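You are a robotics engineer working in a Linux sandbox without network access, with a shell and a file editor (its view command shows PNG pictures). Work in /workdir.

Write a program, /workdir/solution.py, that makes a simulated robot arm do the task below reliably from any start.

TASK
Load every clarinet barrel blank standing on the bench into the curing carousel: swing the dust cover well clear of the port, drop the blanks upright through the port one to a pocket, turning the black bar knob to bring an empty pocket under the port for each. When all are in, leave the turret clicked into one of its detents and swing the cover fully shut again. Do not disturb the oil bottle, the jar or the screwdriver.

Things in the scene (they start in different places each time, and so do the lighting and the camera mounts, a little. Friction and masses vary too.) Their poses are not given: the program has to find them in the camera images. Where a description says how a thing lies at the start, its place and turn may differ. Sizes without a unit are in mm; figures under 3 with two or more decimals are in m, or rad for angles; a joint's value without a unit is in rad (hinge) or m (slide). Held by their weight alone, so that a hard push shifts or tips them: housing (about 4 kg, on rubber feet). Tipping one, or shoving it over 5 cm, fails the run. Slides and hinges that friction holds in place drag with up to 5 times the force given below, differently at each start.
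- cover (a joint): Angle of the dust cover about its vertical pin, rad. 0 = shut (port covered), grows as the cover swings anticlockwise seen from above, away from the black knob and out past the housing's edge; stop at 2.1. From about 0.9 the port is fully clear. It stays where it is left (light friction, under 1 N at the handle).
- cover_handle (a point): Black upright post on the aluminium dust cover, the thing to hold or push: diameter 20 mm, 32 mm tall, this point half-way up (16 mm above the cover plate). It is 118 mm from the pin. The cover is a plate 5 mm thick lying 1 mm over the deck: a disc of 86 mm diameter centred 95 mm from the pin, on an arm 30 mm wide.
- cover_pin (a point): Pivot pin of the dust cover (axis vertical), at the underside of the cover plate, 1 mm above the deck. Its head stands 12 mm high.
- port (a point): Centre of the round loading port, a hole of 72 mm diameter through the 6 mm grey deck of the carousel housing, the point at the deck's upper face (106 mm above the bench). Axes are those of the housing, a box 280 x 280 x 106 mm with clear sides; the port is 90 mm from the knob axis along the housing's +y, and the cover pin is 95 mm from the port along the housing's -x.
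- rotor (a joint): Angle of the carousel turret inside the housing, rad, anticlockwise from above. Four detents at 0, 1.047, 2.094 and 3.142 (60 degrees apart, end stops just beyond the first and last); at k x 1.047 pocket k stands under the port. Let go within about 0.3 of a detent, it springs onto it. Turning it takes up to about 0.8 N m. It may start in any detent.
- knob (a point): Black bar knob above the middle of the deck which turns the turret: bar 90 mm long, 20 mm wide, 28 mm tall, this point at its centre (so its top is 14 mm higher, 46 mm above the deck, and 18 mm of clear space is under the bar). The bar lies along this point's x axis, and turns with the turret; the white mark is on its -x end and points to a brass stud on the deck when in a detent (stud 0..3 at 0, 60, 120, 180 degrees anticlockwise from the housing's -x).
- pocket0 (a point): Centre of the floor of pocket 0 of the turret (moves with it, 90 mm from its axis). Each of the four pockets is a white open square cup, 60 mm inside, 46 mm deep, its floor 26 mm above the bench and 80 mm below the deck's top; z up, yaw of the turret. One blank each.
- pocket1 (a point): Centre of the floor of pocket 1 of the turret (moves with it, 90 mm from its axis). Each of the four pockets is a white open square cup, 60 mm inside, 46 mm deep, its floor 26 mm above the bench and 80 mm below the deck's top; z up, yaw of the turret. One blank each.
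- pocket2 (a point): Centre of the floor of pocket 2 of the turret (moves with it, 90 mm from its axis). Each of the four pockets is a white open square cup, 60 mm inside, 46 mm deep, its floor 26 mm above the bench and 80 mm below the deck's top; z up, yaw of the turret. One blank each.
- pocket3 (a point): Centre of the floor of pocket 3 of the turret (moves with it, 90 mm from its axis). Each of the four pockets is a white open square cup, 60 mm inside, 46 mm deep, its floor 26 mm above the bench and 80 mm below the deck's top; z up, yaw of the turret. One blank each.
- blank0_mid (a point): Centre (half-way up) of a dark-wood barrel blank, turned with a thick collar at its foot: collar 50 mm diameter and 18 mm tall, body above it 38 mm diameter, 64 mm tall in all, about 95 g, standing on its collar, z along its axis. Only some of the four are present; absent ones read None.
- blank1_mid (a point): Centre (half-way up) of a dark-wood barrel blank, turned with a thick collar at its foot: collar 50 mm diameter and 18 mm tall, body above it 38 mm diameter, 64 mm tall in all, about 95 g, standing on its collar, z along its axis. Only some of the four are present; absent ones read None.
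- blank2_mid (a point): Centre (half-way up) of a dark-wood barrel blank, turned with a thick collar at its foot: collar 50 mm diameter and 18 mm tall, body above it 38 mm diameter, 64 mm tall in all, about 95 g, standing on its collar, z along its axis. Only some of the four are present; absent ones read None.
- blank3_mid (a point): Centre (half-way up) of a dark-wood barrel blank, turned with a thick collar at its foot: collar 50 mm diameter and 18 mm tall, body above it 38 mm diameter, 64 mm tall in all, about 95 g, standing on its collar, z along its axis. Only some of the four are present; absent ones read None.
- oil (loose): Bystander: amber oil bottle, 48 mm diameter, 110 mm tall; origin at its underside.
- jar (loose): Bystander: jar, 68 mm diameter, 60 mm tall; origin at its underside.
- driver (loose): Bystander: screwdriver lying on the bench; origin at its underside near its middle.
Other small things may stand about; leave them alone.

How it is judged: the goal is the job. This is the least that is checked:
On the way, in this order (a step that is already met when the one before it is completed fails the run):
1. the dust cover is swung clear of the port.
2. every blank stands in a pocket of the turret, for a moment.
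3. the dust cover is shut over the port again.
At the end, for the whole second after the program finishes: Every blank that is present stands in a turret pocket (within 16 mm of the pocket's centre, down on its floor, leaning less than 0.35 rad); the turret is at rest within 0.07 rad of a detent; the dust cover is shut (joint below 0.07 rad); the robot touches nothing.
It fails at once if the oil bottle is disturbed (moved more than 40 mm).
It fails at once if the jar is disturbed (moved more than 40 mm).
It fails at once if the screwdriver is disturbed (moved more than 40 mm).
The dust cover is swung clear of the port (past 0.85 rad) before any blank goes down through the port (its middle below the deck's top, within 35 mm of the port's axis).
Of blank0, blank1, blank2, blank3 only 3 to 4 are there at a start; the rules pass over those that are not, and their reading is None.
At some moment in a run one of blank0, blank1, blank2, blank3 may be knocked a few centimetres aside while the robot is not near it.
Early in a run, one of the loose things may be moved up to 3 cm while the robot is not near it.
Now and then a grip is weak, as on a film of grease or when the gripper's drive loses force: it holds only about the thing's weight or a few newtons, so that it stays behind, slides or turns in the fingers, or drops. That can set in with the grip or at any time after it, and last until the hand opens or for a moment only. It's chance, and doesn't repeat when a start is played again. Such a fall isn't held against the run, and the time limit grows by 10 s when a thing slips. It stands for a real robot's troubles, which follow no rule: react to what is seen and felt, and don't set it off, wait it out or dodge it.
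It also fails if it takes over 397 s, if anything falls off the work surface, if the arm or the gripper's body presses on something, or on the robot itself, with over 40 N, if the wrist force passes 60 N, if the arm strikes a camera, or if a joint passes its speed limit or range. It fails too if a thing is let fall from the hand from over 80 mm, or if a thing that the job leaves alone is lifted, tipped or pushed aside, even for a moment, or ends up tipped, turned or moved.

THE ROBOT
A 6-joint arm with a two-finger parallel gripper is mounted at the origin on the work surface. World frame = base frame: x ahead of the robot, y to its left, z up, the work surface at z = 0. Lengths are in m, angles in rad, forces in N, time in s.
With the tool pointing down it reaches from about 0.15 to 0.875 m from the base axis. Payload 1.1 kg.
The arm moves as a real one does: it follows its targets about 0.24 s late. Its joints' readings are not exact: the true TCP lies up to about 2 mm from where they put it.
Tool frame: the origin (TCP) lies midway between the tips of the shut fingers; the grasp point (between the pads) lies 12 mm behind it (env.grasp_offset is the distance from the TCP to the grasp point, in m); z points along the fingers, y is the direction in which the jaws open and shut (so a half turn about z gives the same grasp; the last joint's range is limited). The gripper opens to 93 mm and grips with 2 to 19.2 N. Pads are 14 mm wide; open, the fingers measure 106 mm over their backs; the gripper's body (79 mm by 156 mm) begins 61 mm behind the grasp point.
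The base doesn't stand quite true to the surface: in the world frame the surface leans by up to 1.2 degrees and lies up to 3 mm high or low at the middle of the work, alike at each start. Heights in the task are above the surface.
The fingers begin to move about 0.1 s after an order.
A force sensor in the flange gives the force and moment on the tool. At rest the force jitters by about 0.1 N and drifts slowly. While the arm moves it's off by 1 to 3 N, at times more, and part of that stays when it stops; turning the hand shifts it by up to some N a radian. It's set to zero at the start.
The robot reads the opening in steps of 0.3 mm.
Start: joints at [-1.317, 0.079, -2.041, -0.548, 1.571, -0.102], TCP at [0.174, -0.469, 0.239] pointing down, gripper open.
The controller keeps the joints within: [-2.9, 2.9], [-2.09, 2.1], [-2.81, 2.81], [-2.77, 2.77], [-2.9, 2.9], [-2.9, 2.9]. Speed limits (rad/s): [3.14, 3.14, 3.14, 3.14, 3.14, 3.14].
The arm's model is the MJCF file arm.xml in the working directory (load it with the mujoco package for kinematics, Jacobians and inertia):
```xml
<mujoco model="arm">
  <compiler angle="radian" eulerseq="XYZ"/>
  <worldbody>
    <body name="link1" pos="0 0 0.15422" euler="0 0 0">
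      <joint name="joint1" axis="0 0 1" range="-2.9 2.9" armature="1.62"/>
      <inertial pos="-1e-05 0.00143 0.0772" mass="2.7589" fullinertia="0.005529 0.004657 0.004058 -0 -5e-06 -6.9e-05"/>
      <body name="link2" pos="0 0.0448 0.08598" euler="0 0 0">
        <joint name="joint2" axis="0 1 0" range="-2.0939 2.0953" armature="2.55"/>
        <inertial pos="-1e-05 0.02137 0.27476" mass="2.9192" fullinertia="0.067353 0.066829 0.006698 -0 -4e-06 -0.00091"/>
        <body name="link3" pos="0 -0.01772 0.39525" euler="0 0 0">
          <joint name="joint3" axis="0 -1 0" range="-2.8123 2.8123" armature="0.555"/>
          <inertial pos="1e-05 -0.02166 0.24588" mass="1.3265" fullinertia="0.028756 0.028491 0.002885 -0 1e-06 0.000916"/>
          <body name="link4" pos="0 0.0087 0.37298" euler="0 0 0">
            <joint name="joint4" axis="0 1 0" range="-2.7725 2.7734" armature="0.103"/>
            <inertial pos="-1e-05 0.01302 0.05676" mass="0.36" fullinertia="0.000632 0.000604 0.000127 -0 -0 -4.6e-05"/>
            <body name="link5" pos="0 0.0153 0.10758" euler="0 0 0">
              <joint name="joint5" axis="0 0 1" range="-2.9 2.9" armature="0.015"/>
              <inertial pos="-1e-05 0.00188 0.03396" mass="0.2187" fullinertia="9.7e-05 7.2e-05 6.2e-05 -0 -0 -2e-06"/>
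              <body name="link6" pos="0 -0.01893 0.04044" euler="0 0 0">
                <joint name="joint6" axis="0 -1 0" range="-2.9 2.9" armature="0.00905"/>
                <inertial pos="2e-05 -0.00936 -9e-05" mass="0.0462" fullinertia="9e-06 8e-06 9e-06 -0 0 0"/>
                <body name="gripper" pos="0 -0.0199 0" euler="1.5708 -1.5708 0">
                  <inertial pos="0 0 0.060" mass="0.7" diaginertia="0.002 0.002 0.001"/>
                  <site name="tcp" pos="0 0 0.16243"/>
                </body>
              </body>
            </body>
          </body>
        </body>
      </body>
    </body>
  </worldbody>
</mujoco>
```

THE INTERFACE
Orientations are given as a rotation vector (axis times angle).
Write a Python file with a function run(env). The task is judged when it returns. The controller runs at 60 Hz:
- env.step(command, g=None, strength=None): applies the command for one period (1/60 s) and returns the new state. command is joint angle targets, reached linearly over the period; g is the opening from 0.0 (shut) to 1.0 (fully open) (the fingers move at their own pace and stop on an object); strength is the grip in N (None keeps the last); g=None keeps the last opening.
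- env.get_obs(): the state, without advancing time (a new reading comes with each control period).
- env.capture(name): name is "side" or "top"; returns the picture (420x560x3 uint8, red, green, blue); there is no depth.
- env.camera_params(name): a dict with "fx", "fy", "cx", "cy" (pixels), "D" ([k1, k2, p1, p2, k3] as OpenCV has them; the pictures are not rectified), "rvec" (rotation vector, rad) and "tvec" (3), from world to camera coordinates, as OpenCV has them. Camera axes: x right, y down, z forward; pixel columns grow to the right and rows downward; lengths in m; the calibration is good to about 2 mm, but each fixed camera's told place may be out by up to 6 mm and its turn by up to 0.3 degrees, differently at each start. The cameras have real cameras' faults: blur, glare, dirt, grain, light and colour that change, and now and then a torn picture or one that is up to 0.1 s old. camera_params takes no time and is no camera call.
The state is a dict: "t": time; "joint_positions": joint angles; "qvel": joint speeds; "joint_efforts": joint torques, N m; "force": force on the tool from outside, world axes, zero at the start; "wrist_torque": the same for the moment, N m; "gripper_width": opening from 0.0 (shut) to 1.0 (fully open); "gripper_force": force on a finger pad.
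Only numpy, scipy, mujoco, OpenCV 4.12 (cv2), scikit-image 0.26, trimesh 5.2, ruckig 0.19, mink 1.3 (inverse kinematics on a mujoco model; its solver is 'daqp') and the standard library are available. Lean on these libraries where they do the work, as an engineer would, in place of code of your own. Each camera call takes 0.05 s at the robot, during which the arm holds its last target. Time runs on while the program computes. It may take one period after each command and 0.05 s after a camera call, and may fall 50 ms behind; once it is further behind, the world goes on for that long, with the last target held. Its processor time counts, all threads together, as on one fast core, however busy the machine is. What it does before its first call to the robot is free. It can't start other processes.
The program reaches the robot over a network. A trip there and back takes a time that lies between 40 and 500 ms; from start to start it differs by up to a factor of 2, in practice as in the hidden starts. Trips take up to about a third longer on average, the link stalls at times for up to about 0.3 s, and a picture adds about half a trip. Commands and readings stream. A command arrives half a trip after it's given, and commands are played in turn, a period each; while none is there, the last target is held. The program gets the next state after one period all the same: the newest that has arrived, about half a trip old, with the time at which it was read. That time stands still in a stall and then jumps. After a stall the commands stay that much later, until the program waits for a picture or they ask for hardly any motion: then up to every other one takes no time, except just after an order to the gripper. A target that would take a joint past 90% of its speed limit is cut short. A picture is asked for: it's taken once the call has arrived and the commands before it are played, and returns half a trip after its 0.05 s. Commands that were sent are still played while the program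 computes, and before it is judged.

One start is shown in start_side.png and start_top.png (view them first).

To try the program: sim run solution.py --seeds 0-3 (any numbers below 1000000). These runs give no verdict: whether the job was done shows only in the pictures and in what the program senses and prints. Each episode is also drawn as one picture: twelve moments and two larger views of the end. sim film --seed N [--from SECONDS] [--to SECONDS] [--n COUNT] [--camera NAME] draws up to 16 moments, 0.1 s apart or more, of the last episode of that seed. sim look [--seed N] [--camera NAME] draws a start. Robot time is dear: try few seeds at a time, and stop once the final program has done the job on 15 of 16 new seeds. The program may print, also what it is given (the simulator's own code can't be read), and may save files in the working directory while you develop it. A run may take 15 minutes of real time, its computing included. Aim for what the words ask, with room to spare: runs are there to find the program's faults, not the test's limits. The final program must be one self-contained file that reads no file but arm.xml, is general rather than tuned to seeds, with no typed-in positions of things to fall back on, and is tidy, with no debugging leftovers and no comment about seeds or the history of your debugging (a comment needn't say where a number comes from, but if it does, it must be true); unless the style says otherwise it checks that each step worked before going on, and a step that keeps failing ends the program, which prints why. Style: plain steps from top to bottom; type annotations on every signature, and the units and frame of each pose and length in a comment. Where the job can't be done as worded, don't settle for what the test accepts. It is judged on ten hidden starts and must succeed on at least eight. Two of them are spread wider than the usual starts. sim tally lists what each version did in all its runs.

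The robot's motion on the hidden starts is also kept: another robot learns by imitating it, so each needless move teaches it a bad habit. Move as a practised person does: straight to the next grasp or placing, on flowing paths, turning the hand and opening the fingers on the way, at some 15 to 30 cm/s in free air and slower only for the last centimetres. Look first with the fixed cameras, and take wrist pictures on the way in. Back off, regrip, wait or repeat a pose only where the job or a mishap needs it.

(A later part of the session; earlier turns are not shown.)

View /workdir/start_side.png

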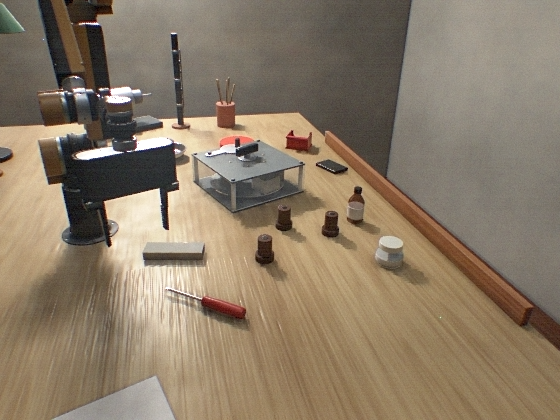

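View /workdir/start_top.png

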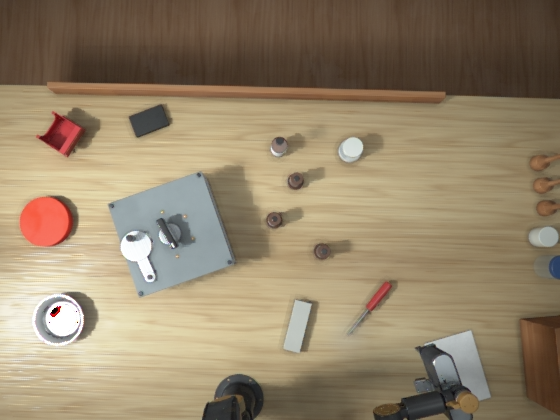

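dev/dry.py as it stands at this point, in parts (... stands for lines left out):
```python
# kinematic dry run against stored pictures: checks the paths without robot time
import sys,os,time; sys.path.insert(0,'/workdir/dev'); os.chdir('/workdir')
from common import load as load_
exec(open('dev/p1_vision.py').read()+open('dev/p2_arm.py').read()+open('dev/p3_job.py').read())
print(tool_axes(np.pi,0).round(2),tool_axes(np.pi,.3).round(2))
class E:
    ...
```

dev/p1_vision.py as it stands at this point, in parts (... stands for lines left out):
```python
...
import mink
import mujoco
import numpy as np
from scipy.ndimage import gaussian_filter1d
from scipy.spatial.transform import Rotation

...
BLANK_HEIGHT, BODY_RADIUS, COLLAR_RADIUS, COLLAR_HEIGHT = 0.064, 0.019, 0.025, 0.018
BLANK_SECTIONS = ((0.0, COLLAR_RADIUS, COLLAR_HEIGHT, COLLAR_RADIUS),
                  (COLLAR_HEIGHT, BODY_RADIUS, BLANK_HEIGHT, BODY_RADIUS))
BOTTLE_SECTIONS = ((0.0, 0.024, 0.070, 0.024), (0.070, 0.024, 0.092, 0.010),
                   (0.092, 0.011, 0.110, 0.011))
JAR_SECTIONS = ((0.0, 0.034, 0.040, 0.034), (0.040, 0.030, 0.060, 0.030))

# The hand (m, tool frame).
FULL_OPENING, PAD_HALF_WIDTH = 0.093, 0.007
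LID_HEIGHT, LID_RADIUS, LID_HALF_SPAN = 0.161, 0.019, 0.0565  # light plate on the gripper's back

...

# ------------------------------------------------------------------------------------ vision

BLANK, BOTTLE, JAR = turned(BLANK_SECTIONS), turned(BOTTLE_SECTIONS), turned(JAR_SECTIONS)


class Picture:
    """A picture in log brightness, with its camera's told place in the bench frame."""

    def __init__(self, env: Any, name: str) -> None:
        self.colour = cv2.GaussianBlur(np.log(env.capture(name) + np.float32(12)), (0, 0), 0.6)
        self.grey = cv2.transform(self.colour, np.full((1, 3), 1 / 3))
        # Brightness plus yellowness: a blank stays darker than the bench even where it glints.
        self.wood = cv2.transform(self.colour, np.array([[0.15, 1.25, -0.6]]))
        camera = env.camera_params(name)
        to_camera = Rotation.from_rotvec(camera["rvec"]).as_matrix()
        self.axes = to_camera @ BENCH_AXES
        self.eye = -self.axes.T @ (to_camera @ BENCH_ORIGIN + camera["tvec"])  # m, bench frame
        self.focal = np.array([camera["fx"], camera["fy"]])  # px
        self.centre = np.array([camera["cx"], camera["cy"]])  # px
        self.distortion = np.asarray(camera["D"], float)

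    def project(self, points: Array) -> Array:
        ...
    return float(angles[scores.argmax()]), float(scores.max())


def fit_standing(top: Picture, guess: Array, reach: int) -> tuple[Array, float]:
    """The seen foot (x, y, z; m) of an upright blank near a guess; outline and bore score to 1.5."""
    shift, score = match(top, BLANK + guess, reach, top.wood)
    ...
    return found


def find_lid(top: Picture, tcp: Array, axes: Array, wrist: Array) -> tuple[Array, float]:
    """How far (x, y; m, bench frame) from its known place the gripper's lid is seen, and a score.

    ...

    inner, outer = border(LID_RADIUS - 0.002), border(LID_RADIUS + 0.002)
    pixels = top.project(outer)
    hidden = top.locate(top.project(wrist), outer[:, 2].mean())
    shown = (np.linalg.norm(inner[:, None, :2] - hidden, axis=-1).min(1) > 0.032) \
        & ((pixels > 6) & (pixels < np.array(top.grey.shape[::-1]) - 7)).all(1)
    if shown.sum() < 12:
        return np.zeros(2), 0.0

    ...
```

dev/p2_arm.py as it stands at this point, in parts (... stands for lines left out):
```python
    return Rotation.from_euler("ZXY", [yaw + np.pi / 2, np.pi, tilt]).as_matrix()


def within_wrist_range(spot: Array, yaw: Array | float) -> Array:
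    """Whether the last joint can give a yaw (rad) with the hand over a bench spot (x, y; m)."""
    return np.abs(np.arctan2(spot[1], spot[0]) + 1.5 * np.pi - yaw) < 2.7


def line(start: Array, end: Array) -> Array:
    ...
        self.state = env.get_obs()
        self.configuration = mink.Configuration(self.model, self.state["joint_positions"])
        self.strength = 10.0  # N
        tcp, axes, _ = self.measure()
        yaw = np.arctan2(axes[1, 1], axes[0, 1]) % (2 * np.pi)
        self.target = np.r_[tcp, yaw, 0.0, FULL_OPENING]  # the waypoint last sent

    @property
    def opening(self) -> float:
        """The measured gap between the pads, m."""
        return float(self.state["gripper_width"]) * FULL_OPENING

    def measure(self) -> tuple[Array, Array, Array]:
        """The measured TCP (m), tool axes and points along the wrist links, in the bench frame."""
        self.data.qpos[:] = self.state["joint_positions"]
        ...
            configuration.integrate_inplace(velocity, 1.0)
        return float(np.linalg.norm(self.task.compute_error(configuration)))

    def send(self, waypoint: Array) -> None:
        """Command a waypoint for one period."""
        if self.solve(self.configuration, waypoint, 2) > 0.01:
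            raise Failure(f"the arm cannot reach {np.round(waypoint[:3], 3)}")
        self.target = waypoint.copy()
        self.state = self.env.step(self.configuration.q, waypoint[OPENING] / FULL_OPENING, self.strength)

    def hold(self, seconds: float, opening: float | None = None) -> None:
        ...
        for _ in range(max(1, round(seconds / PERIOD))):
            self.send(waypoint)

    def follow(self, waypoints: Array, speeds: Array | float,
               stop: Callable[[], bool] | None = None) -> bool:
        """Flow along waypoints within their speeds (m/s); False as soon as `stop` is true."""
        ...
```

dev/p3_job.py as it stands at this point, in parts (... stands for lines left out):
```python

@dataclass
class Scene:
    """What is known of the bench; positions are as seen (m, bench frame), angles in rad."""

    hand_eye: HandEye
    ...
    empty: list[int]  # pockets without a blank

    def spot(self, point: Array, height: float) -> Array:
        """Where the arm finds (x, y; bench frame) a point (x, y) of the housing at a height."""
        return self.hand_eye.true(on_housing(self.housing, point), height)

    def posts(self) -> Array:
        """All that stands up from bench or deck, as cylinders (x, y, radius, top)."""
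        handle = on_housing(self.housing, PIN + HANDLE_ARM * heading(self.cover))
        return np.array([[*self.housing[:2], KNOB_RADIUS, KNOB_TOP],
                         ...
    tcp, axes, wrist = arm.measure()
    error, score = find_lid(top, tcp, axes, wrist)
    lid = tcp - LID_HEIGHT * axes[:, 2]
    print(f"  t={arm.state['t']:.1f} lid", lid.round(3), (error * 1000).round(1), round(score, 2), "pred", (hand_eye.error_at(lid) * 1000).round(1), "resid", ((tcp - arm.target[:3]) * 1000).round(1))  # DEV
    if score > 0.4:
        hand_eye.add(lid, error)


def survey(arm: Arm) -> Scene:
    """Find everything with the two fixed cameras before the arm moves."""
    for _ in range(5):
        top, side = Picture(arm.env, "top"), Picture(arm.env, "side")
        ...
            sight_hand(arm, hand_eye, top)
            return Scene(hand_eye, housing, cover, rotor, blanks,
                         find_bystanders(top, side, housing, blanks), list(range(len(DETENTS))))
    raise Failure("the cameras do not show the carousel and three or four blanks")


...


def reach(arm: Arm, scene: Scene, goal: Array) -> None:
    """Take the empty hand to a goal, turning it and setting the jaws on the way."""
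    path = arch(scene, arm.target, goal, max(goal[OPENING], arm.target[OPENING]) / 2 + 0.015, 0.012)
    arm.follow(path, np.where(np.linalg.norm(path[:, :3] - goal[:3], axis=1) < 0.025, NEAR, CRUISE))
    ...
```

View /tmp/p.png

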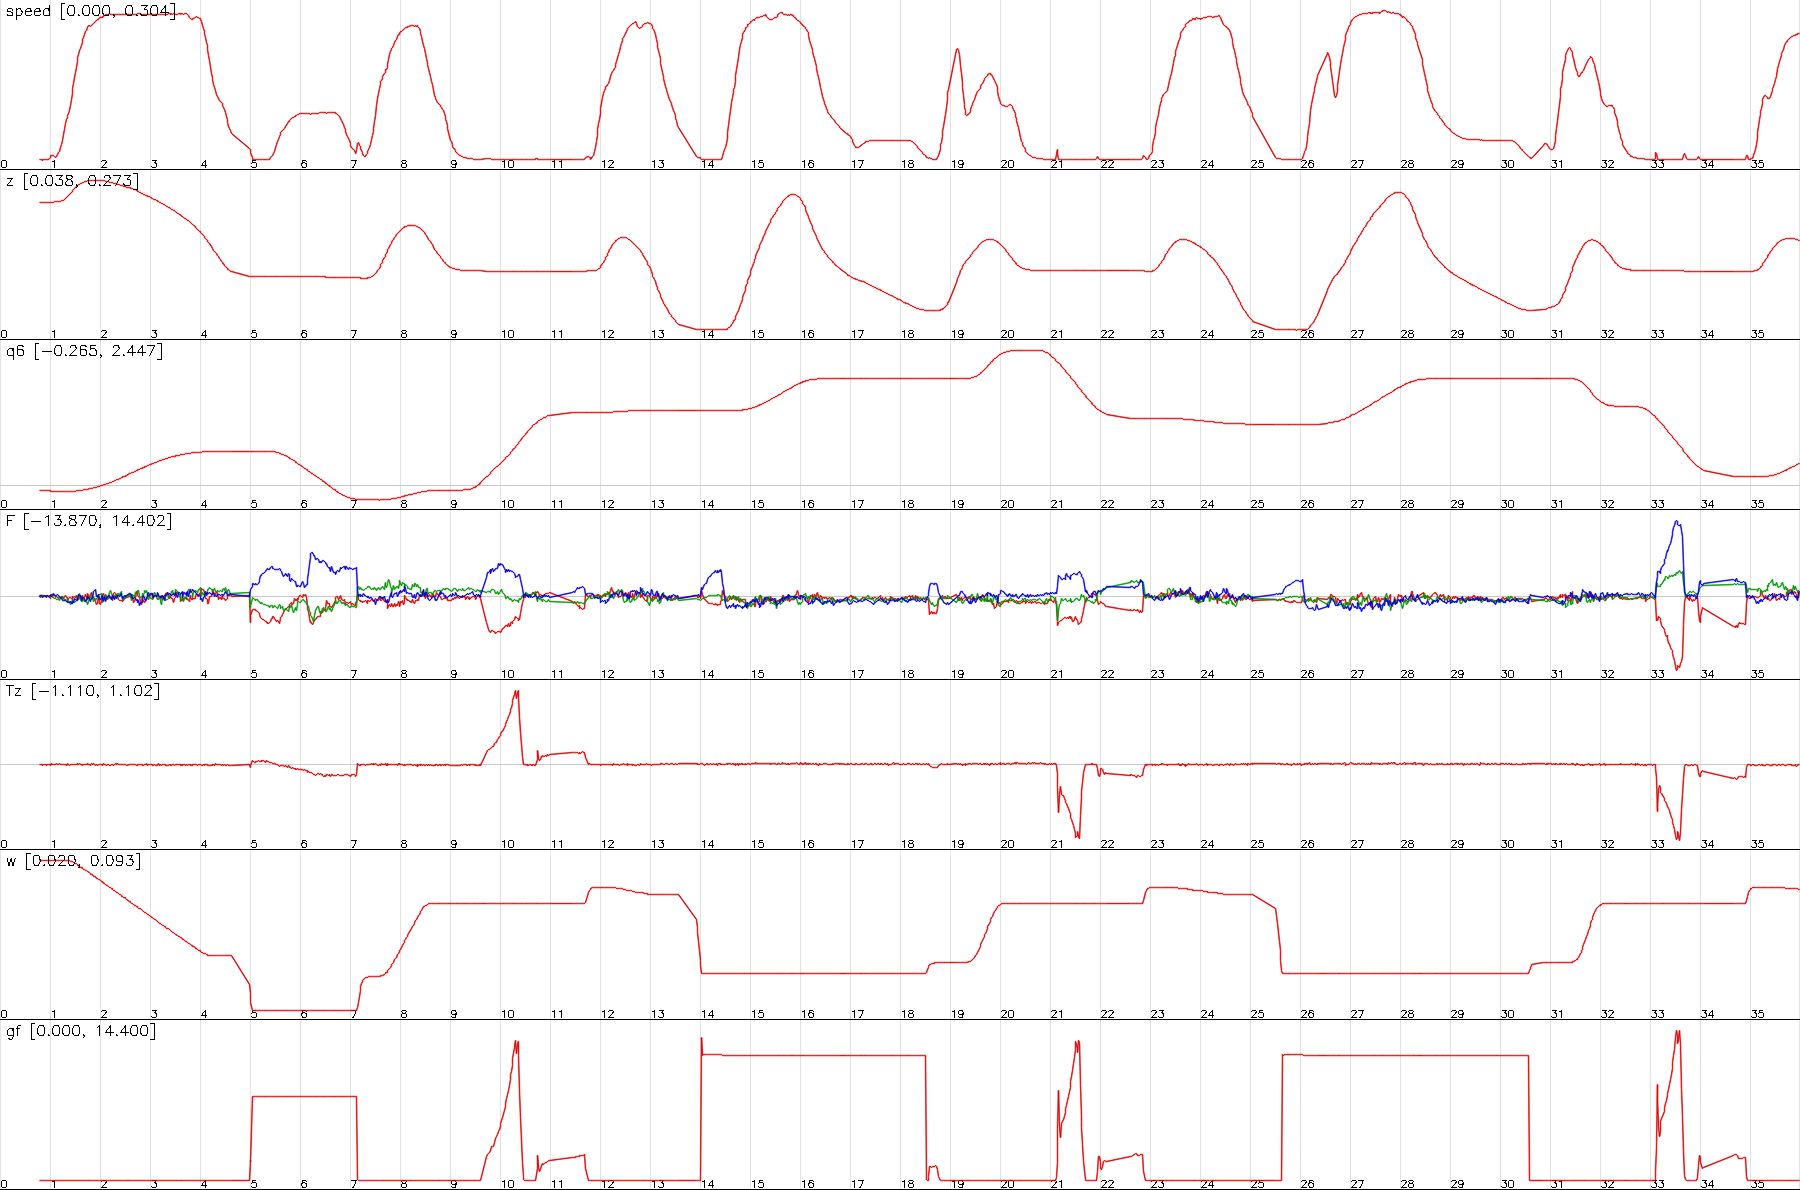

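```bash
cd /workdir/dev; python - <<'E'
s=open('p1_vision.py').read()
s=s.replace("from scipy.ndimage import gaussian_filter1d","from scipy.interpolate import BSpline\nfrom scipy.ndimage import gaussian_filter1d")
s=s.replace('''BOTTLE_SECTIONS = ((''','''LYING_SLOPE = 0.13  # rad by which a toppled blank's axis falls from its collar to its top
GRIP_HEIGHT = 0.042  # m from a blank's foot, along its axis, to the TCP that holds it
BOTTLE_SECTIONS = ((''',1) if 0 else s
s=s.replace('''JAR_SECTIONS = ((0.0, 0.034, 0.040, 0.034), (0.040, 0.030, 0.060, 0.030))
''','''JAR_SECTIONS = ((0.0, 0.034, 0.040, 0.034), (0.040, 0.030, 0.060, 0.030))
GRIP_HEIGHT = 0.042  # m along a blank's axis from its foot to where it is held
LYING_SLOPE = 0.13  # rad by which a toppled blank's axis falls from its collar to its top
''')
s=s.replace('''BLANK, BOTTLE, JAR = turned(BLANK_SECTIONS), turned(BOTTLE_SECTIONS), turned(JAR_SECTIONS)
''','''BLANK, BOTTLE, JAR = turned(BLANK_SECTIONS), turned(BOTTLE_SECTIONS), turned(JAR_SECTIONS)


@dataclass(eq=False)
class Blank:
    """A blank that is not in a pocket yet."""

    place: Array  # seen (x, y, z), m, bench frame: the point of bench or deck under its grip
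    toppled: float | None = None  # if it lies: the heading from its collar to its top, rad

    def solid(self) -> Array:
        """Its corner points in the bench frame, m."""
        if self.toppled is None:
            return BLANK + self.place
        turn = Rotation.from_euler("ZY", [self.toppled, np.pi / 2 + LYING_SLOPE]).as_matrix()
        points = (BLANK - [0, 0, GRIP_HEIGHT]) @ turn.T
        return points + self.place - [0, 0, points[..., 2].min()]
''')
a=s.index('def fit_standing'); b=s.index('def find_lid')
s=s[:a]+'''def fit_standing(top: Picture, guess: Array, solid: Array = BLANK) -> tuple[Array, float]:
    """The seen foot (x, y, z; m) of an upright blank near a guess; outline and bore score to 1.5."""
    shift, score = match(top, solid + guess, 2, top.wood)
    foot = guess + np.r_[shift, 0]
    bore, face = (top.sample(top.project(ring(foot + [0, 0, BLANK_HEIGHT], radius, 12)[None]), top.wood)
                  for radius in (0.004, 0.012))
    return foot, score + 0.5 * float(agreement(face - bore, 0.15)[0])


def resting_places(top: Picture, housing: Array, solid: Array, threshold: float,
                   height: float) -> list[Array]:
    """Seen places (x, y, z; m) of dark shapes like a solid on the bench or on the deck."""
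    spots = candidates(top, solid + [0, 0, height], threshold, top.wood)
    outside = beyond_deck(housing, spots)
    return [np.r_[spot, height] for spot in spots[outside < 0 if height else outside > 0.01]]


def find_standing(top: Picture, housing: Array, height: float = 0.0) -> list[tuple[Array, float]]:
    """Seen feet (x, y, z; m) of what looks from above like an upright blank, the best first."""
    fits = [fit_standing(top, place) for place in resting_places(top, housing, BLANK, 0.22, height)[:18]]
    found: list[tuple[Array, float]] = []
    for foot, score in sorted(fits, key=lambda fit: -fit[1]):
        if score > 0.55 and all(np.linalg.norm(foot - other) > 0.04 for other, _ in found):
            found.append((foot, score))
    return found


def fit_toppled(top: Picture, guess: Array) -> list[Blank]:
    """The toppled blank that fits best near a seen place (m), and the best one end for end."""
    def best(place: Array, headings: Array, reach: int) -> Blank:
        fits = [match(top, Blank(place, angle).solid(), reach, top.wood) for angle in headings]
        index = int(np.argmax([score for _, score in fits]))
        return Blank(place + np.r_[fits[index][0], 0], float(headings[index]))

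    rough = best(guess, np.arange(18) * np.pi / 9, 5)
    return [best(rough.place, rough.toppled + flip + np.linspace(-0.24, 0.24, 7), reach)
            for flip, reach in ((0.0, 2), (np.pi, 7))]


def bottle_score(side: Picture, foot: Array) -> float:
    """How much the side camera sees a bottle at a foot (m, bench frame): outline and pale label."""
    shift, score = match(side, BOTTLE + foot, 4)
    facing = np.r_[side.eye[:2] - foot[:2], 0] / np.linalg.norm(side.eye[:2] - foot[:2])
    axis = foot + np.r_[shift, 0] + lattice((0,), (0,), np.linspace(0, 0.025, 5))
    label, neck = axis + 0.024 * facing + [0, 0, 0.025], axis + 0.012 * facing + [0, 0, 0.080]
    return score + 0.3 * float(side.contrast(label[None], neck[None], 0.3)[0])


def find_blanks(top: Picture, side: Picture, housing: Array) -> list[Blank]:
    """The blanks, four at most, that both cameras see standing on the bench."""
    rated = []
    for foot, from_above in find_standing(top, housing):
        from_aside = match(side, BLANK + foot, 4)[1]
        if from_above + from_aside > 1.5 and bottle_score(side, foot) < from_aside + 0.2:
            rated.append((from_above + from_aside, foot))
    return [Blank(foot) for _, foot in sorted(rated, key=lambda fit: -fit[0])[:len(DETENTS)]]


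def find_bystanders(top: Picture, side: Picture, housing: Array, blanks: list[Blank]) -> list[Array]:
    """What looks like the bottle or the jar, as upright cylinders (seen x, y, radius, top; m)."""
    def free(spots: Array) -> list[Array]:
        return [np.r_[spot, 0] for spot in spots if beyond_deck(housing, spot) > 0.02
                and all(np.linalg.norm(spot - blank.place[:2]) > 0.04 for blank in blanks)]

    found = [np.r_[foot[:2], 0.024, 0.110] for foot in free(candidates(top, BOTTLE[2:], 0.3))[:25]
             if bottle_score(side, foot) > 0.68]
    lack_of_blue = -top.colour[..., 2]
    for foot in free(candidates(top, JAR[1:], 0.35, lack_of_blue))[:4]:
        shift, score = match(top, JAR[1:] + foot, 2, lack_of_blue)
        if score > 0.55:
            found.append(np.r_[foot[:2] + shift, 0.034, 0.060])
    return found


def hidden(top: Picture, points: Array, links: Array, radius: float) -> Array:
    """Which bench points (m) the top camera sees within a radius (m) of points of the arm."""
    shadows = top.locate(top.project(links), points[:, 2].mean())
    return np.linalg.norm(points[:, None, :2] - shadows, axis=-1).min(1) < radius


'''+s[b:]
s=s.replace('''    hidden = top.locate(top.project(wrist), outer[:, 2].mean())
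    shown = (np.linalg.norm(inner[:, None, :2] - hidden, axis=-1).min(1) > 0.032) \\
        & ((pixels > 6) & (pixels < np.array(top.grey.shape[::-1]) - 7)).all(1)
''','''    in_frame = ((pixels > 6) & (pixels < np.array(top.grey.shape[::-1]) - 7)).all(1)
    shown = in_frame & ~hidden(top, inner, wrist, 0.032)
''')
open('p1_vision.py','w').write(s)

s=open('p2_arm.py').read()
a=s.index('    def measure'); b=s.index('    def solve')
s=s[:a]+'''    def measure(self) -> tuple[Array, Array]:
        """The measured TCP (m) and tool axes in the bench frame."""
        self.data.qpos[:] = self.state["joint_positions"]
        mujoco.mj_kinematics(self.model, self.data)
        site = self.data.site("tcp")
        return (site.xpos - BENCH_ORIGIN) @ BENCH_AXES, BENCH_AXES.T @ site.xmat.reshape(3, 3)

    def skeleton(self) -> tuple[Array, Array]:
        """Measured points (m, bench frame) along the wrist, and along the whole arm and hand."""
        tcp, axes = self.measure()
        shoulder, elbow, joint = ((self.data.body(name).xpos - BENCH_ORIGIN) @ BENCH_AXES
                                  for name in ("link2", "link3", "link4"))
        wrist = np.vstack([np.linspace(joint, tcp - 0.200 * axes[:, 2], 15),
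                           np.linspace(tcp - 0.165 * axes[:, 2], tcp - 0.240 * axes[:, 2], 8)])
        hand = lattice((0,), np.linspace(-0.06, 0.06, 5), (-0.08, -0.12, -0.16)) @ axes.T + tcp
        return wrist, np.vstack([np.linspace(shoulder, elbow, 20), np.linspace(elbow, joint, 20),
                                 wrist, hand, tcp])

'''+s[b:]
s=s.replace("tcp, axes, _ = self.measure()","tcp, axes = self.measure()")
s=s.replace('''    def send(self''','''    def can_follow(self, waypoints: Array) -> bool:
        """Whether the joints can take the hand through waypoints, from where it is now."""
        trial = mink.Configuration(self.model, self.configuration.q)
        return all(self.solve(trial, waypoint, 4) < 0.002 and np.abs(trial.q[2:]).max() < 2.86
                   for waypoint in waypoints)

    def send(self''')
s=s.replace('''        self.target = waypoint.copy()
''','''        self.target, self.last_move = waypoint.copy(), waypoint - self.target
''')
s=s.replace('''  # the waypoint last sent
''','''  # the waypoint last sent
        self.last_move = np.zeros(6)
''')
s=s.replace('''    def follow(self''','''    def brake(self) -> None:
        """Come to rest smoothly from a path that was broken off."""
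        move = changed(self.last_move, OPENING, 0.0)
        for share in np.linspace(1, 0, 10)[1:]:
            self.send(self.target + share * move)

    def recoil(self) -> None:
        """Take back at once what was commanded beyond a touch from below."""
        start = self.target
        for waypoint in np.linspace(start, changed(start, Z, self.measure()[0][Z] + 0.003), 7)[1:]:
            self.send(waypoint)

    def close(self, strength: float) -> None:
        """Order the fingers to grip with a strength, N."""
        self.strength = strength
        self.hold(PERIOD, 0.0)

    def gripped(self) -> float:
        """Wait until the closing fingers have stopped; returns the opening, m."""
        recent = []
        while len(recent) < 90 and self.opening > 0.004:
            recent.append(self.opening)
            if self.state["gripper_force"] > 0.5 and len(recent) > 4 and np.ptp(recent[-5:]) < 0.0005:
                break
            self.hold(PERIOD)
        return self.opening

    def follow(self''')
s=s.replace('''def within_wrist_range(spot: Array, yaw: Array | float) -> Array:
    """Whether the last joint can give a yaw (rad) with the hand over a bench spot (x, y; m)."""
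    return np.abs(np.arctan2(spot[1], spot[0]) + 1.5 * np.pi - yaw) < 2.7
''','''def bearing(vector: Array) -> float:
    """Angle (rad) of a vector's (x, y) from the x axis."""
    return float(np.arctan2(vector[1], vector[0]))


def feasible_yaw(spot: Array, yaw: Array | float) -> Array:
    """The nearest yaw (rad) that the last joint allows with the hand over a bench spot (m)."""
    middle = bearing(spot) + 1.5 * np.pi - 0.05
    return np.clip(yaw, middle - 2.75, middle + 2.75)
''')
open('p2_arm.py','w').write(s)
E
cat > p3_job.py <<'E'


# ------------------------------------------------------------------------------------- scene

@dataclass
class Scene:
    """What is known of the bench; positions are as seen (m, bench frame), angles in rad."""

    hand_eye: HandEye
    housing: Array  # placement
    cover: float
    rotor: float
    blanks: list[Blank]  # those still to load whose place is known
    bystanders: list[Array]  # upright cylinders (x, y, radius, top)
    empty: list[int]  # pockets without a blank
    first_picture: Picture
    picture: Picture  # the newest from the top camera

    def spot(self, point: Array, height: float) -> Array:
        """Where the arm finds (x, y; bench frame) a point (x, y) of the housing at a height."""
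        return self.hand_eye.true(on_housing(self.housing, point), height)

    def posts(self) -> Array:
        """All that stands up from bench or deck, as cylinders (x, y, radius, top)."""
        handle = on_housing(self.housing, PIN + HANDLE_ARM * heading(self.cover))
        disc = on_housing(self.housing, PIN + 0.095 * heading(self.cover))
        return np.array([
            [*self.housing[:2], KNOB_RADIUS, KNOB_TOP], [*handle, HANDLE_RADIUS, HANDLE_TOP],
            [*disc, 0.043, DECK_TOP + 0.006], [*on_housing(self.housing, PIN), 0.008, DECK_TOP + 0.013],
            *([*blank.place[:2], COLLAR_RADIUS if blank.toppled is None else 0.05,
               blank.place[Z] + BLANK_HEIGHT] for blank in self.blanks),
            *(thing + [0, 0, 0.03, 0] for thing in self.bystanders)])  # they may have been moved

    def skyline(self, spots: Array, radius: Array | float) -> Array:
        """Height of the tallest known thing within a radius of bench spots (x, y)."""
        posts = self.posts()
        gaps = np.linalg.norm(spots[..., None, :2] - posts[:, :2], axis=-1) - posts[:, 2]
        deck = DECK_TOP * (beyond_deck(self.housing, spots) < radius)
        return np.maximum(((gaps < np.asarray(radius)[..., None]) * posts[:, 3]).max(-1), deck)

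    def room(self, points: Array) -> Array:
        """Level distance from bench points (x, y, z) to the nearest known thing as high as they."""
        posts = self.posts()
        gaps = np.linalg.norm(points[..., None, :2] - posts[:, :2], axis=-1) - posts[:, 2]
        gaps = np.where(points[..., None, Z] < posts[:, 3] + 0.004, gaps, 1.0).min(-1)
        walls = np.where(points[..., Z] < DECK_TOP + 0.004, beyond_deck(self.housing, points), 1.0)
        return np.minimum(gaps, walls)

    def unclaimed(self, place: Array) -> bool:
        """Whether no known blank or bystander is at a seen place."""
        taken = [blank.place for blank in self.blanks] + self.bystanders
        return all(np.linalg.norm(place[:2] - other[:2]) > 0.036 for other in taken)


def look(arm: Arm, scene: Scene) -> None:
    """Take a top picture with the hand at rest, and learn the camera's error from it."""
    scene.picture = Picture(arm.env, "top")
    sight_hand(arm, scene.hand_eye, scene.picture)


def sight_hand(arm: Arm, hand_eye: HandEye, top: Picture) -> None:
    """Compare where a picture just taken shows the hand with where the joints put it."""
    arm.state = arm.env.get_obs()
    tcp, axes = arm.measure()
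    error, score = find_lid(top, tcp, axes, arm.skeleton()[0])
    lid = tcp - LID_HEIGHT * axes[:, 2]
    if score < 0.45 or np.abs(error - hand_eye.error_at(lid)).max() > 0.002 and hand_eye.points: print(f"  t={arm.state['t']:.1f} lid", lid.round(3), (error * 1000).round(1), round(score, 2), "pred", (hand_eye.error_at(lid) * 1000).round(1))  # DEV
    if score > 0.4:
        hand_eye.add(lid, error)


def read_carousel(arm: Arm, scene: Scene) -> tuple[bool, bool]:
    """Update housing, turret and cover from the newest picture; says which of the two were read."""
    housing, fit = fit_housing(scene.picture, scene.housing)
    if fit > 0.85 and np.abs((housing - scene.housing) * [1, 1, DECK_HALF]).max() > 0.0015:
        print("  housing moved", housing - scene.housing)  # DEV
        scene.housing = housing
    rotor, knob_fit = read_knob(scene.picture, scene.housing)
    cover, cover_fit = read_cover(scene.picture, scene.housing)
    handle = on_housing(scene.housing, PIN + HANDLE_ARM * heading(scene.cover))
    knob_hidden, cover_hidden = hidden(scene.picture, np.c_[[scene.housing[:2], handle], [KNOB_TOP] * 2],
                                       arm.skeleton()[1], 0.04)
    knob_read, cover_read = knob_fit > 0.7 and not knob_hidden, cover_fit > 0.6 and not cover_hidden
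    print(f"  t={arm.state['t']:.1f} knob {rotor:.3f} (exp {scene.rotor:.3f}) {knob_fit:.2f} {knob_read} cover {cover:.3f} {cover_fit:.2f} {cover_read}")  # DEV
    scene.rotor = rotor if knob_read else scene.rotor
    scene.cover = cover if cover_read else scene.cover
    return knob_read, cover_read


def track_blanks(arm: Arm, scene: Scene) -> None:
    """Update the standing blanks from the newest picture, following one that was knocked aside."""
    for blank in scene.blanks:
        if blank.toppled is not None or hidden(scene.picture, blank.solid()[1], arm.skeleton()[1], 0.04).any():
            continue
        foot, score = fit_standing(scene.picture, blank.place)
        if score < 0.9:
            moved = [fit for fit in find_standing(scene.picture, scene.housing) if fit[1] > score + 0.15
                     and np.linalg.norm(fit[0] - blank.place) < 0.13
                     and (scene.unclaimed(fit[0]) or np.linalg.norm(fit[0] - blank.place) < 0.04)]
            foot, score = moved[0] if moved else (foot, score)
        if np.linalg.norm(foot - blank.place) > 0.002 or score < 0.75: print(f"  t={arm.state['t']:.1f} blank moved", blank.place.round(3), foot.round(3), score)  # DEV
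        if score > 0.55:
            blank.place = foot


def spot_stray(arm: Arm, scene: Scene, side: Picture, before: Picture) -> Blank | None:
    """A blank, upright or toppled, that the newest picture shows and an earlier one does not."""
    top, links = scene.picture, arm.skeleton()[1]
    guesses = []
    for height in (0.0, DECK_TOP):
        guesses += [Blank(foot) for foot, _ in find_standing(top, scene.housing, height)]
        places: list[Array] = []
        for angle in np.arange(8) * np.pi / 8:
            for place in resting_places(top, scene.housing, Blank(np.zeros(3), angle).solid(), 0.3, height):
                patches = [picture.sample(top.project(ring(place, 0.012, 8)[None]), picture.wood).mean()
                           - np.median(picture.wood[::8, ::8]) for picture in (before, top)]
                if abs(patches[0] - patches[1]) > 0.08 and scene.unclaimed(place) \
                        and not hidden(top, place[None], links, 0.05)[0] \
                        and all(np.linalg.norm(place - other) > 0.02 for other in places):
                    places.append(place)
        guesses += [blank for place in places[:5] for blank in fit_toppled(top, place)]
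    rated = []
    for blank in guesses:
        solid = blank.solid()
        now, earlier = (match(picture, solid, 1, picture.wood)[1] for picture in (top, before))
        if now > max(0.55, earlier + 0.2) and scene.unclaimed(blank.place) \
                and not hidden(top, solid[1], links, 0.035).any():
            rated.append((now + 0.5 * match(side, solid, 4)[1], blank))
            print("   stray?", blank.place.round(3), blank.toppled, round(now, 2), round(earlier, 2), round(rated[-1][0], 2))  # DEV
    score, blank = max(rated, key=lambda fit: fit[0], default=(0.0, None))
    return blank if score > 0.9 else None


def pocket_is_filled(arm: Arm, scene: Scene, side: Picture) -> bool:
    """Whether the newest picture shows a blank standing in the pocket under the port."""
    floor = np.r_[on_housing(scene.housing, PORT), POCKET_FLOOR]
    face = turned(((BLANK_HEIGHT - 0.002, BODY_RADIUS, BLANK_HEIGHT, BODY_RADIUS),))
    foot, score = fit_standing(scene.picture, floor, face)
    print("   pocket?", (foot - floor).round(4), round(score, 2))  # DEV
    return score > 0.7 and not hidden(scene.picture, BLANK[1] + floor, arm.skeleton()[1], 0.035).any()


# ------------------------------------------------------------------------------------- moves

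def arch(scene: Scene, start: Array, goal: Array, radius: float, hang: float) -> Array:
    """Waypoints up from a start, over all that is known and straight down to a goal.

    radius and hang (m) are how far the hand and its load reach round and below the TCP.
    """
    floors = [max(0.03, scene.skyline(end, radius)) + hang for end in (start, goal)]
    rise, fall = (changed(end, Z, max(end[Z], floor)) for end, floor in zip((start, goal), floors))
    distance = float(np.linalg.norm(goal[:2] - start[:2]))
    bend = min(1 / 3, 0.1 / (distance + 1e-6))
    basis = BSpline.design_matrix(np.linspace(0, 1, 81), np.r_[0, 0, 0, 0:1:4j, 1, 1, 1], 3).toarray()
    shares = np.array([0, 0, bend, 1 - bend, 1, 1])
    curve = rise + np.outer(basis @ shares, fall - rise)
    least = [min(0.04, 0.35 * distance) * (end[Z] < floor + 0.02) for end, floor in zip((start, goal), floors)]
    lifts = lattice(*[np.arange(0, 0.3, 0.01)] * 2) + least
    controls = lifts @ (np.array([1 - shares, shares]) * [0, 1, 1, 1, 1, 0])
    heights = curve[:, Z] + controls @ basis.T
    lengths = np.hypot(np.diff(heights), np.linalg.norm(np.diff(curve[:, :2], axis=0), axis=1)).sum(1)
    shortfall = np.clip(scene.skyline(curve, radius) + hang - heights, 0, None).max(1)
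    curve[:, Z] = heights[np.argmin(lengths + 10 * shortfall)]
    return np.vstack([line(start, rise), curve[1:], line(fall, goal)])


def reach(arm: Arm, scene: Scene, goal: Array, hang: float = 0.012) -> None:
    """Take the empty hand to a goal, turning it and setting the jaws on the way."""
    path = arch(scene, arm.target, goal, max(goal[OPENING], arm.target[OPENING]) / 2 + 0.014, 0.012)
    over_goal = np.linalg.norm(path[:, :2] - goal[:2], axis=1) < 0.001
    path = np.vstack([path])
    speeds = np.where(np.linalg.norm(path[:, :3] - goal[:3], axis=1) < 0.025, NEAR, CRUISE)
    arm.follow(path, speeds)


def hand_points(pose: Array) -> Array:
    """Bench points (m) round the outside of fingers, gripper and wrist at a waypoint."""
    back = pose[OPENING] / 2 + 0.007
    parts = np.vstack([lattice((-0.007, 0.007), (-back, back), (0, -0.035)),
                       lattice((-0.022, 0.022), (-0.078, -0.04, 0, 0.04, 0.078), (-0.073, -0.12)),
                       lattice((-0.057,), (-0.015, 0.015), (-0.073,))])
    points = np.vstack([parts, [0, 0, -0.2]]) @ tool_axes(pose[YAW], pose[TILT]).T + pose[:3]
    joint = points[-1] - np.r_[0.148 * heading(bearing(pose)), 0.065]
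    return np.vstack([points, ring(joint, 0.05, 6)])


def grasp_pose(arm: Arm, scene: Scene, blank: Blank) -> Array:
    """The waypoint at which to grip a blank: clear of its neighbours, with little turning."""
    spot = scene.hand_eye.true(blank.place, blank.place[Z] + 0.04)
    if blank.toppled is None:
        yaws = feasible_yaw(spot, np.arange(0, 8.5, 0.1))
        poses = lattice(spot[:1], spot[1:], (blank.place[Z] + GRIP_HEIGHT,), yaws, (0,), (0.076, 0.056))
        effort = np.abs(poses[:, YAW] - arm.target[YAW]) - 30 * poses[:, OPENING] \
            + 1.1 * np.abs(poses[:, YAW] - np.pi - scene.housing[2])
    else:
        # The gripper's camera side goes towards the blank's top, so that it ends up uppermost.
        wanted = blank.toppled + np.pi / 2 + 2 * np.pi * np.arange(-1, 2)
        yaws = feasible_yaw(spot, wanted)
        yaw = yaws[np.argmin(np.abs(yaws - wanted))]
        poses = lattice(spot[:1], spot[1:], (blank.place[Z] + 0.012,), (yaw,),
                        np.linspace(-0.1, 0.3, 5), (0.076, 0.064, 0.052))
        effort = -3 * poses[:, TILT] - 30 * poses[:, OPENING]
    room = np.array([scene.room(hand_points(pose)).min() for pose in poses])
    best = int(np.argmin(effort + 300 * np.clip(0.02 - room, 0, None)))
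    print("  grasp", poses[best].round(3), "room", room[best].round(3))  # DEV
    return poses[best]


# ------------------------------------------------------------------------------------- steps

ATTEMPTS = 4
COVER_OPEN = 1.25  # rad
ON_DETENT = 0.045  # rad within which the turret counts as standing in a detent


def report(arm: Arm, text: str) -> None:
    """Print a line of progress."""
    print(f"{arm.state['t']:5.1f} s  {text}")


def survey(arm: Arm) -> Scene:
    """Find everything with the two fixed cameras before the arm moves."""
    for _ in range(ATTEMPTS):
        top, side = Picture(arm.env, "top"), Picture(arm.env, "side")
        housing, housing_fit = find_housing(top)
        rotor, knob_fit = read_knob(top, housing)
        cover, cover_fit = read_cover(top, housing)
        blanks = find_blanks(top, side, housing)
        if housing_fit > 0.85 and knob_fit > 0.6 and cover_fit > 0.5 and len(blanks) >= 3:
            hand_eye = HandEye(top.eye)
            sight_hand(arm, hand_eye, top)
            report(arm, f"{len(blanks)} blanks, turret at {rotor:.2f} rad, cover at {cover:.2f} rad")
            return Scene(hand_eye, housing, cover, rotor, blanks, find_bystanders(top, side, housing, blanks),
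                         list(range(len(DETENTS))), top, top)
    raise Failure("the cameras do not show the carousel and three or four blanks")


def withdraw(arm: Arm, scene: Scene, distance: float) -> None:
    """Raise the hand and draw it a distance (m) towards the base, then look."""
    radius = max(0.27, float(np.linalg.norm(arm.target[:2])) - distance)
    spot = radius * heading(bearing(arm.target))
    goal = np.r_[spot, max(0.2, arm.target[Z]), feasible_yaw(spot, arm.target[YAW]), 0, arm.target[OPENING]]
    arm.follow(arch(scene, arm.target, goal, 0.05, 0.015), CRUISE)
    arm.hold(SETTLE)
    look(arm, scene)


def swing_cover(arm: Arm, scene: Scene, angle: float) -> bool:
    """Swing the cover to an angle (rad) by its handle; whether the handle stayed in the jaws."""
    start, end = scene.housing[2] + scene.cover, scene.housing[2] + angle
    pin = scene.spot(PIN, HANDLE_TOP)
    handle, arrival = pin + HANDLE_ARM * heading(start), pin + HANDLE_ARM * heading(end)
    options = []
    for across in np.pi / 2 + np.pi * np.arange(-1, 3):  # the pads push the handle along its arc
        first = np.clip(arm.target[YAW], start + across - 0.4, start + across + 0.4)
        last = np.clip(first, end + across - 0.4, end + across + 0.4)
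        if feasible_yaw(handle, first) == first and feasible_yaw(arrival, last) == last:
            options.append((abs(first - arm.target[YAW]) + abs(last - first), first, last))
    _, first, last = min(options)
    reach(arm, scene, np.r_[handle, HANDLE_TOP - 0.022, first, 0, 0.046])
    arm.hold(SETTLE)
    arm.close(8.0)
    look(arm, scene)
    held = abs(arm.gripped() - 2 * HANDLE_RADIUS) < 0.007
    if held:
        pin = scene.spot(PIN, HANDLE_TOP)
        lever = arm.target[:2] - pin
        print("  lever", np.linalg.norm(lever).round(4), round(arm.opening, 4))  # DEV
        path = line(arm.target, changed(arm.target, YAW, last))
        swept = np.angle(np.exp(1j * (bearing(lever) - start))) + start
        path[:, :2] = pin + np.linalg.norm(lever) * heading(line(swept, end)).T
        held = arm.follow(path, 0.17, lambda: arm.opening < HANDLE_RADIUS)
        arm.hold(SETTLE - 0.1)
    arm.hold(0.1, 0.036)
    return held


def set_cover(arm: Arm, scene: Scene, angle: float) -> None:
    """Swing the cover to an angle (rad), trying again if the handle gets away."""
    for _ in range(ATTEMPTS):
        if swing_cover(arm, scene, angle):
            scene.cover = angle
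            return
        report(arm, "the cover's handle was not held")
        withdraw(arm, scene, 0.3)
        read_carousel(arm, scene)
    raise Failure("the cover's handle keeps getting away")


def turn_knob(arm: Arm, scene: Scene, angle: float) -> None:
    """Turn the turret to an angle (rad) with one finger pushing on each end of the bar."""
    opening = 0.072
    corner = np.hypot(opening / 2, PAD_HALF_WIDTH)
    touch = np.arcsin(KNOB_HALF_WIDTH / corner) + np.arcsin(PAD_HALF_WIDTH / corner)  # jaws to bar, rad
    way = np.sign(angle - scene.rotor)
    axis = scene.spot(np.zeros(2), KNOB_TOP)
    bar = scene.housing[2] + np.pi * np.arange(-2, 4)
    first, last = bar + scene.rotor - way * (touch + 0.18), bar + angle - way * (touch - 0.012)
    barred = (feasible_yaw(axis, first) != first) | (feasible_yaw(axis, last) != last)
    best = np.argmin(np.abs(first - arm.target[YAW]) + 0.5 * np.abs(last - np.pi - scene.housing[2]) + 100 * barred)
    reach(arm, scene, np.r_[axis, KNOB_TOP - 0.02, first[best], 0, opening])
    path = line(arm.target, changed(arm.target, YAW, last[best]))
    free = arm.follow(path, np.where(np.abs(path[:, YAW] - last[best]) < 0.1, 0.07, 0.19),
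                      lambda: abs(arm.state["wrist_torque"][Z]) > 2.5)
    if not free:
        arm.follow(line(arm.target, changed(arm.target, YAW, arm.target[YAW] - 0.5 * way)), CRUISE)
        raise Failure("the turret is jammed")
    arm.hold(SETTLE - 0.05)
    arm.hold(PERIOD, opening + 0.006)
    scene.rotor = angle


def next_pocket(scene: Scene) -> int:
    """The pocket to fill next, for the fewest and shortest turns over all blanks left."""
    def effort(order: tuple[int, ...]) -> float:
        turns = np.abs(np.diff(np.r_[scene.rotor, DETENTS[list(order)]]))
        return float(turns.sum() + 2 * (turns > ON_DETENT).sum())

    return min(itertools.permutations(scene.empty, len(scene.blanks)), key=effort)[0]


def grip(arm: Arm, scene: Scene, blank: Blank) -> bool:
    """Go to a blank and close on it, looking meanwhile; whether its body is in the jaws."""
    pose = grasp_pose(arm, scene, blank)
    scene.blanks.append(blank)
    reach(arm, scene, pose)
    scene.blanks.remove(blank)
    arm.hold(SETTLE)
    arm.close(12.0)
    look(arm, scene)
    read_carousel(arm, scene)
    return abs(arm.gripped() - 2 * BODY_RADIUS) < 0.004


def lower_guarded(arm: Arm, path: Array, speeds: Array) -> str:
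    """Carry the held blank along a path that ends downwards: "done", "touched" or "dropped"."""
    lifts: list[float] = []

    def trouble() -> bool:
        lifts.append(arm.state["force"][Z])
        descending = np.linalg.norm(arm.target[:2] - path[-1, :2]) < 0.001 and len(lifts) > 60
        return arm.opening < 0.03 or (descending and np.mean(lifts[-3:]) - np.median(lifts[-60:]) > 5)

    if arm.follow(path, speeds, trouble):
        return "done"
    if arm.opening < 0.03:
        arm.brake()
        return "dropped"
    arm.recoil()
    return "touched"


def put_in_pocket(arm: Arm, scene: Scene, blank: Blank, pocket: int) -> bool:
    """Carry the held blank through the port into a pocket; whether it was let go in there."""
    pickup = arm.target
    # The pads centre the blank between them, but across them it stays where it stood.
    across = (scene.hand_eye.true(blank.place, blank.place[Z] + 0.04) - pickup[:2]) @ heading(pickup[YAW] + np.pi / 2)
    askew = np.clip(scene.rotor - DETENTS[pocket], -0.04, 0.04)
    centre = scene.spot(PORT[1] * heading(np.pi / 2 + askew), POCKET_RIM)
    square = scene.housing[2] + np.pi  # the gripper's slim side towards the knob
    yaw = feasible_yaw(centre, np.clip(pickup[YAW], square - 0.3, square + 0.3))
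    goal = np.r_[centre - across * heading(yaw + np.pi / 2), POCKET_RIM + 0.003, yaw, 0, 0]
    path = arch(scene, pickup, goal, 0.036, GRIP_HEIGHT + 0.022)
    at_rim = POCKET_RIM + GRIP_HEIGHT
    speeds = np.where(np.linalg.norm(path[:, :2] - goal[:2], axis=1) < 0.001,
                      np.interp(path[:, Z], at_rim + np.array([0.002, 0.03, 0.07]), [0.045, NEAR, CRUISE]), CRUISE)
    outcome = lower_guarded(arm, path, speeds)
    print("  carry", outcome, arm.measure()[0].round(4), arm.state["force"].round(1))  # DEV
    if outcome == "dropped":
        report(arm, "the blank slipped out of the fingers")
        return False
    if outcome == "touched" and arm.target[Z] > at_rim - 0.008:
        report(arm, "the blank caught on the way in: setting it down again")
        set_down(arm, scene, np.r_[pickup[:2], blank.place[Z] + GRIP_HEIGHT, pickup[YAW:]])
        return False
    arm.hold(SETTLE - 0.05)
    arm.hold(0.1, 2 * BODY_RADIUS + 0.005)
    return True


def set_down(arm: Arm, scene: Scene, goal: Array) -> None:
    """Stand the held blank down at a waypoint and let go of it."""
    path = arch(scene, arm.target, goal, 0.04, GRIP_HEIGHT + 0.025)
    speeds = np.where(np.linalg.norm(path[:, :3] - goal[:3], axis=1) < 0.028, 0.04, CRUISE)
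    lower_guarded(arm, path, speeds)
    arm.hold(SETTLE)
    arm.hold(0.3, 0.06)


def stand_up(arm: Arm, scene: Scene) -> None:
    """Carry a toppled blank to a bare spot, tip the hand until the blank is upright, and let go."""
    tilt = -1.33  # rad; any flatter, and the wrist would come down to the bench
    top = scene.picture
    edges = np.hypot(*np.gradient(cv2.GaussianBlur(top.wood, (0, 0), 1.5)))
    options = []
    for radius, angle, skew in lattice(np.arange(0.34, 0.55, 0.04), np.arange(-1.0, 0.9, 0.1), (-0.5, 0, 0.5)):
        goal = np.r_[radius * heading(angle), GRIP_HEIGHT + 0.003, angle + skew + 1.5 * np.pi, tilt, 0]
        sweep = placed(lattice(np.linspace(-0.04, 0.3, 9), (-0.08, -0.04, 0, 0.04, 0.08), (0.03,)),
                       np.r_[goal[:2], angle + skew])[0]
        if scene.room(sweep).min() > 0.02:
            patch = np.vstack([ring((*goal[:2], 0), size, 16) for size in (0.015, 0.03, 0.045, 0.06)])
            clutter = np.sort(top.sample(top.project(patch[None]), edges)[0])[-8:].mean()
            options.append((30 * clutter + np.linalg.norm(goal[:2] - arm.target[:2]) + 0.1 * abs(skew), goal))
    for _, goal in sorted(options, key=lambda option: option[0])[:8]:
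        above = np.r_[goal[:2], 0.2, goal[YAW], 0, 0]
        tipped = changed(goal, Z, 0.11)
        path = np.vstack([arch(scene, arm.target, above, 0.06, 0.05), line(above, tipped), line(tipped, goal)])
        if arm.can_follow(path[::4]):
            break
    else:
        raise Failure("there is no room to stand the toppled blank up")
    print("  stand at", goal.round(3))  # DEV
    outcome = lower_guarded(arm, path, np.where(np.linalg.norm(path[:, :3] - goal[:3], axis=1) < 0.015, 0.025, 0.22))
    print("  stand", outcome, arm.measure()[0].round(4))  # DEV
    arm.hold(SETTLE)
    arm.hold(0.4, 0.07)
    raised = changed(arm.target, Z, max(0.11, arm.target[Z]))
    arm.follow(np.vstack([line(arm.target, raised), line(raised, np.r_[raised[:2], 0.22, raised[YAW], 0, 0.07])]), 0.22)


def recover(arm: Arm, scene: Scene, pocket: int, before: Picture) -> None:
    """Find a blank that is not in the hand after all: on the bench, on the deck or in the pocket."""
    for distance in (0.18, 0.6, 0.6):
        withdraw(arm, scene, distance)
        side = Picture(arm.env, "side")
        read_carousel(arm, scene)
        track_blanks(arm, scene)
        if pocket_is_filled(arm, scene, side):
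            report(arm, f"the blank fell into pocket {pocket}")
            scene.empty.remove(pocket)
            return
        blank = spot_stray(arm, scene, side, before)
        if blank is not None:
            report(arm, f"found the blank {'standing' if blank.toppled is None else 'toppled'} at {blank.place.round(3)}")
            scene.blanks.append(blank)
            return
    raise Failure("a blank is nowhere to be seen")


def load_next(arm: Arm, scene: Scene) -> None:
    """Bring an empty pocket under the port and try to put one blank into it."""
    pocket = next_pocket(scene)
    if abs(scene.rotor - DETENTS[pocket]) > ON_DETENT and all(b.place[Z] == 0 for b in scene.blanks):
        turn_knob(arm, scene, DETENTS[pocket])
    look(arm, scene)
    track_blanks(arm, scene)
    blank = min(scene.blanks, key=lambda b: (b.toppled is None, np.linalg.norm(b.place[:2] - scene.housing[:2])))
    scene.blanks.remove(blank)
    if not grip(arm, scene, blank):
        report(arm, "the blank was not between the fingers")
        arm.hold(0.3, max(0.03, arm.opening + 0.012))
        recover(arm, scene, pocket, scene.first_picture if 0 else scene.picture)
    elif blank.toppled is not None:
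        before = scene.picture
        stand_up(arm, scene)
        recover(arm, scene, pocket, before)
    elif abs(scene.rotor - DETENTS[pocket]) > ON_DETENT + 0.02 or scene.cover < 1.0:
        report(arm, "the port is not ready")
        arm.hold(0.2, 0.06)
        scene.blanks.append(blank)
        if scene.cover < 1.0:
            set_cover(arm, scene, COVER_OPEN)
    elif put_in_pocket(arm, scene, blank, pocket):
        report(arm, f"pocket {pocket} loaded")
        scene.empty.remove(pocket)
    else:
        recover(arm, scene, pocket, scene.picture)


def run(env: Any) -> None:
    """Open the cover, load every blank, shut the cover."""
    arm = Arm(env)
    try:
        scene = survey(arm)
        set_cover(arm, scene, COVER_OPEN)
        for _ in range(14):
            if not scene.blanks:
                break
            load_next(arm, scene)
        set_cover(arm, scene, -0.01)
        arm.follow(line(arm.target, changed(arm.target, Z, 0.22)), CRUISE)
        arm.hold(SETTLE)
        look(arm, scene)
        read_carousel(arm, scene)
        pocket_is_filled(arm, scene, None)
    except Failure as failure:
        print("Stopped:", failure)
E
python dry.py 3 | tail -22
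```

```text
 [ 0.  0. -1.]] [[-0.   -1.   -0.  ]
 [-0.96  0.   -0.3 ]
 [ 0.3   0.   -0.96]]
  0.0 s  4 blanks, turret at 0.93 rad, cover at 0.17 rad
  t=3.7 lid [0.494 0.245 0.283] [ -3.1 -15. ] 0.18 pred [-0.8 -3.9]
  3.9 s  the cover's handle was not held
  t=5.8 lid [0.242 0.12  0.361] [-16.3  -6.9] 0.05 pred [-1.  -3.8]
  t=5.8 knob 0.925 (exp 0.925) 1.63 True cover 0.175 1.66 True
  t=7.8 lid [0.494 0.245 0.283] [ -3.1 -15. ] 0.18 pred [-0.8 -3.9]
  7.9 s  the cover's handle was not held
  t=9.8 lid [0.242 0.12  0.361] [-16.3  -6.9] 0.05 pred [-1.  -3.8]
  t=9.8 knob 0.925 (exp 0.925) 1.63 True cover 0.175 1.66 True
  t=11.8 lid [0.494 0.245 0.283] [ -3.1 -15. ] 0.18 pred [-0.8 -3.9]
 12.0 s  the cover's handle was not held
  t=13.9 lid [0.242 0.12  0.361] [-16.3  -6.9] 0.05 pred [-1.  -3.8]
  t=13.9 knob 0.925 (exp 0.925) 1.63 True cover 0.175 1.66 True
  t=15.9 lid [0.494 0.245 0.283] [ -3.1 -15. ] 0.18 pred [-0.8 -3.9]
 16.0 s  the cover's handle was not held
  t=17.9 lid [0.242 0.12  0.361] [-16.3  -6.9] 0.05 pred [-1.  -3.8]
  t=17.9 knob 0.925 (exp 0.925) 1.63 True cover 0.175 1.66 True
Stopped: the cover's handle keeps getting away
17.916666666666668 0.00043306692930232554 [0.85348509 1.07699095 0.79727531 0.62659834 0.01398303 0.47899851] [-1.32436944 -0.5795921  -2.6529643  -0.88930879  1.56491283 -0.10959688] [ 0.37142571  0.40436963 -2.01249349 -0.52008149  1.58841962  0.59113008]
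```

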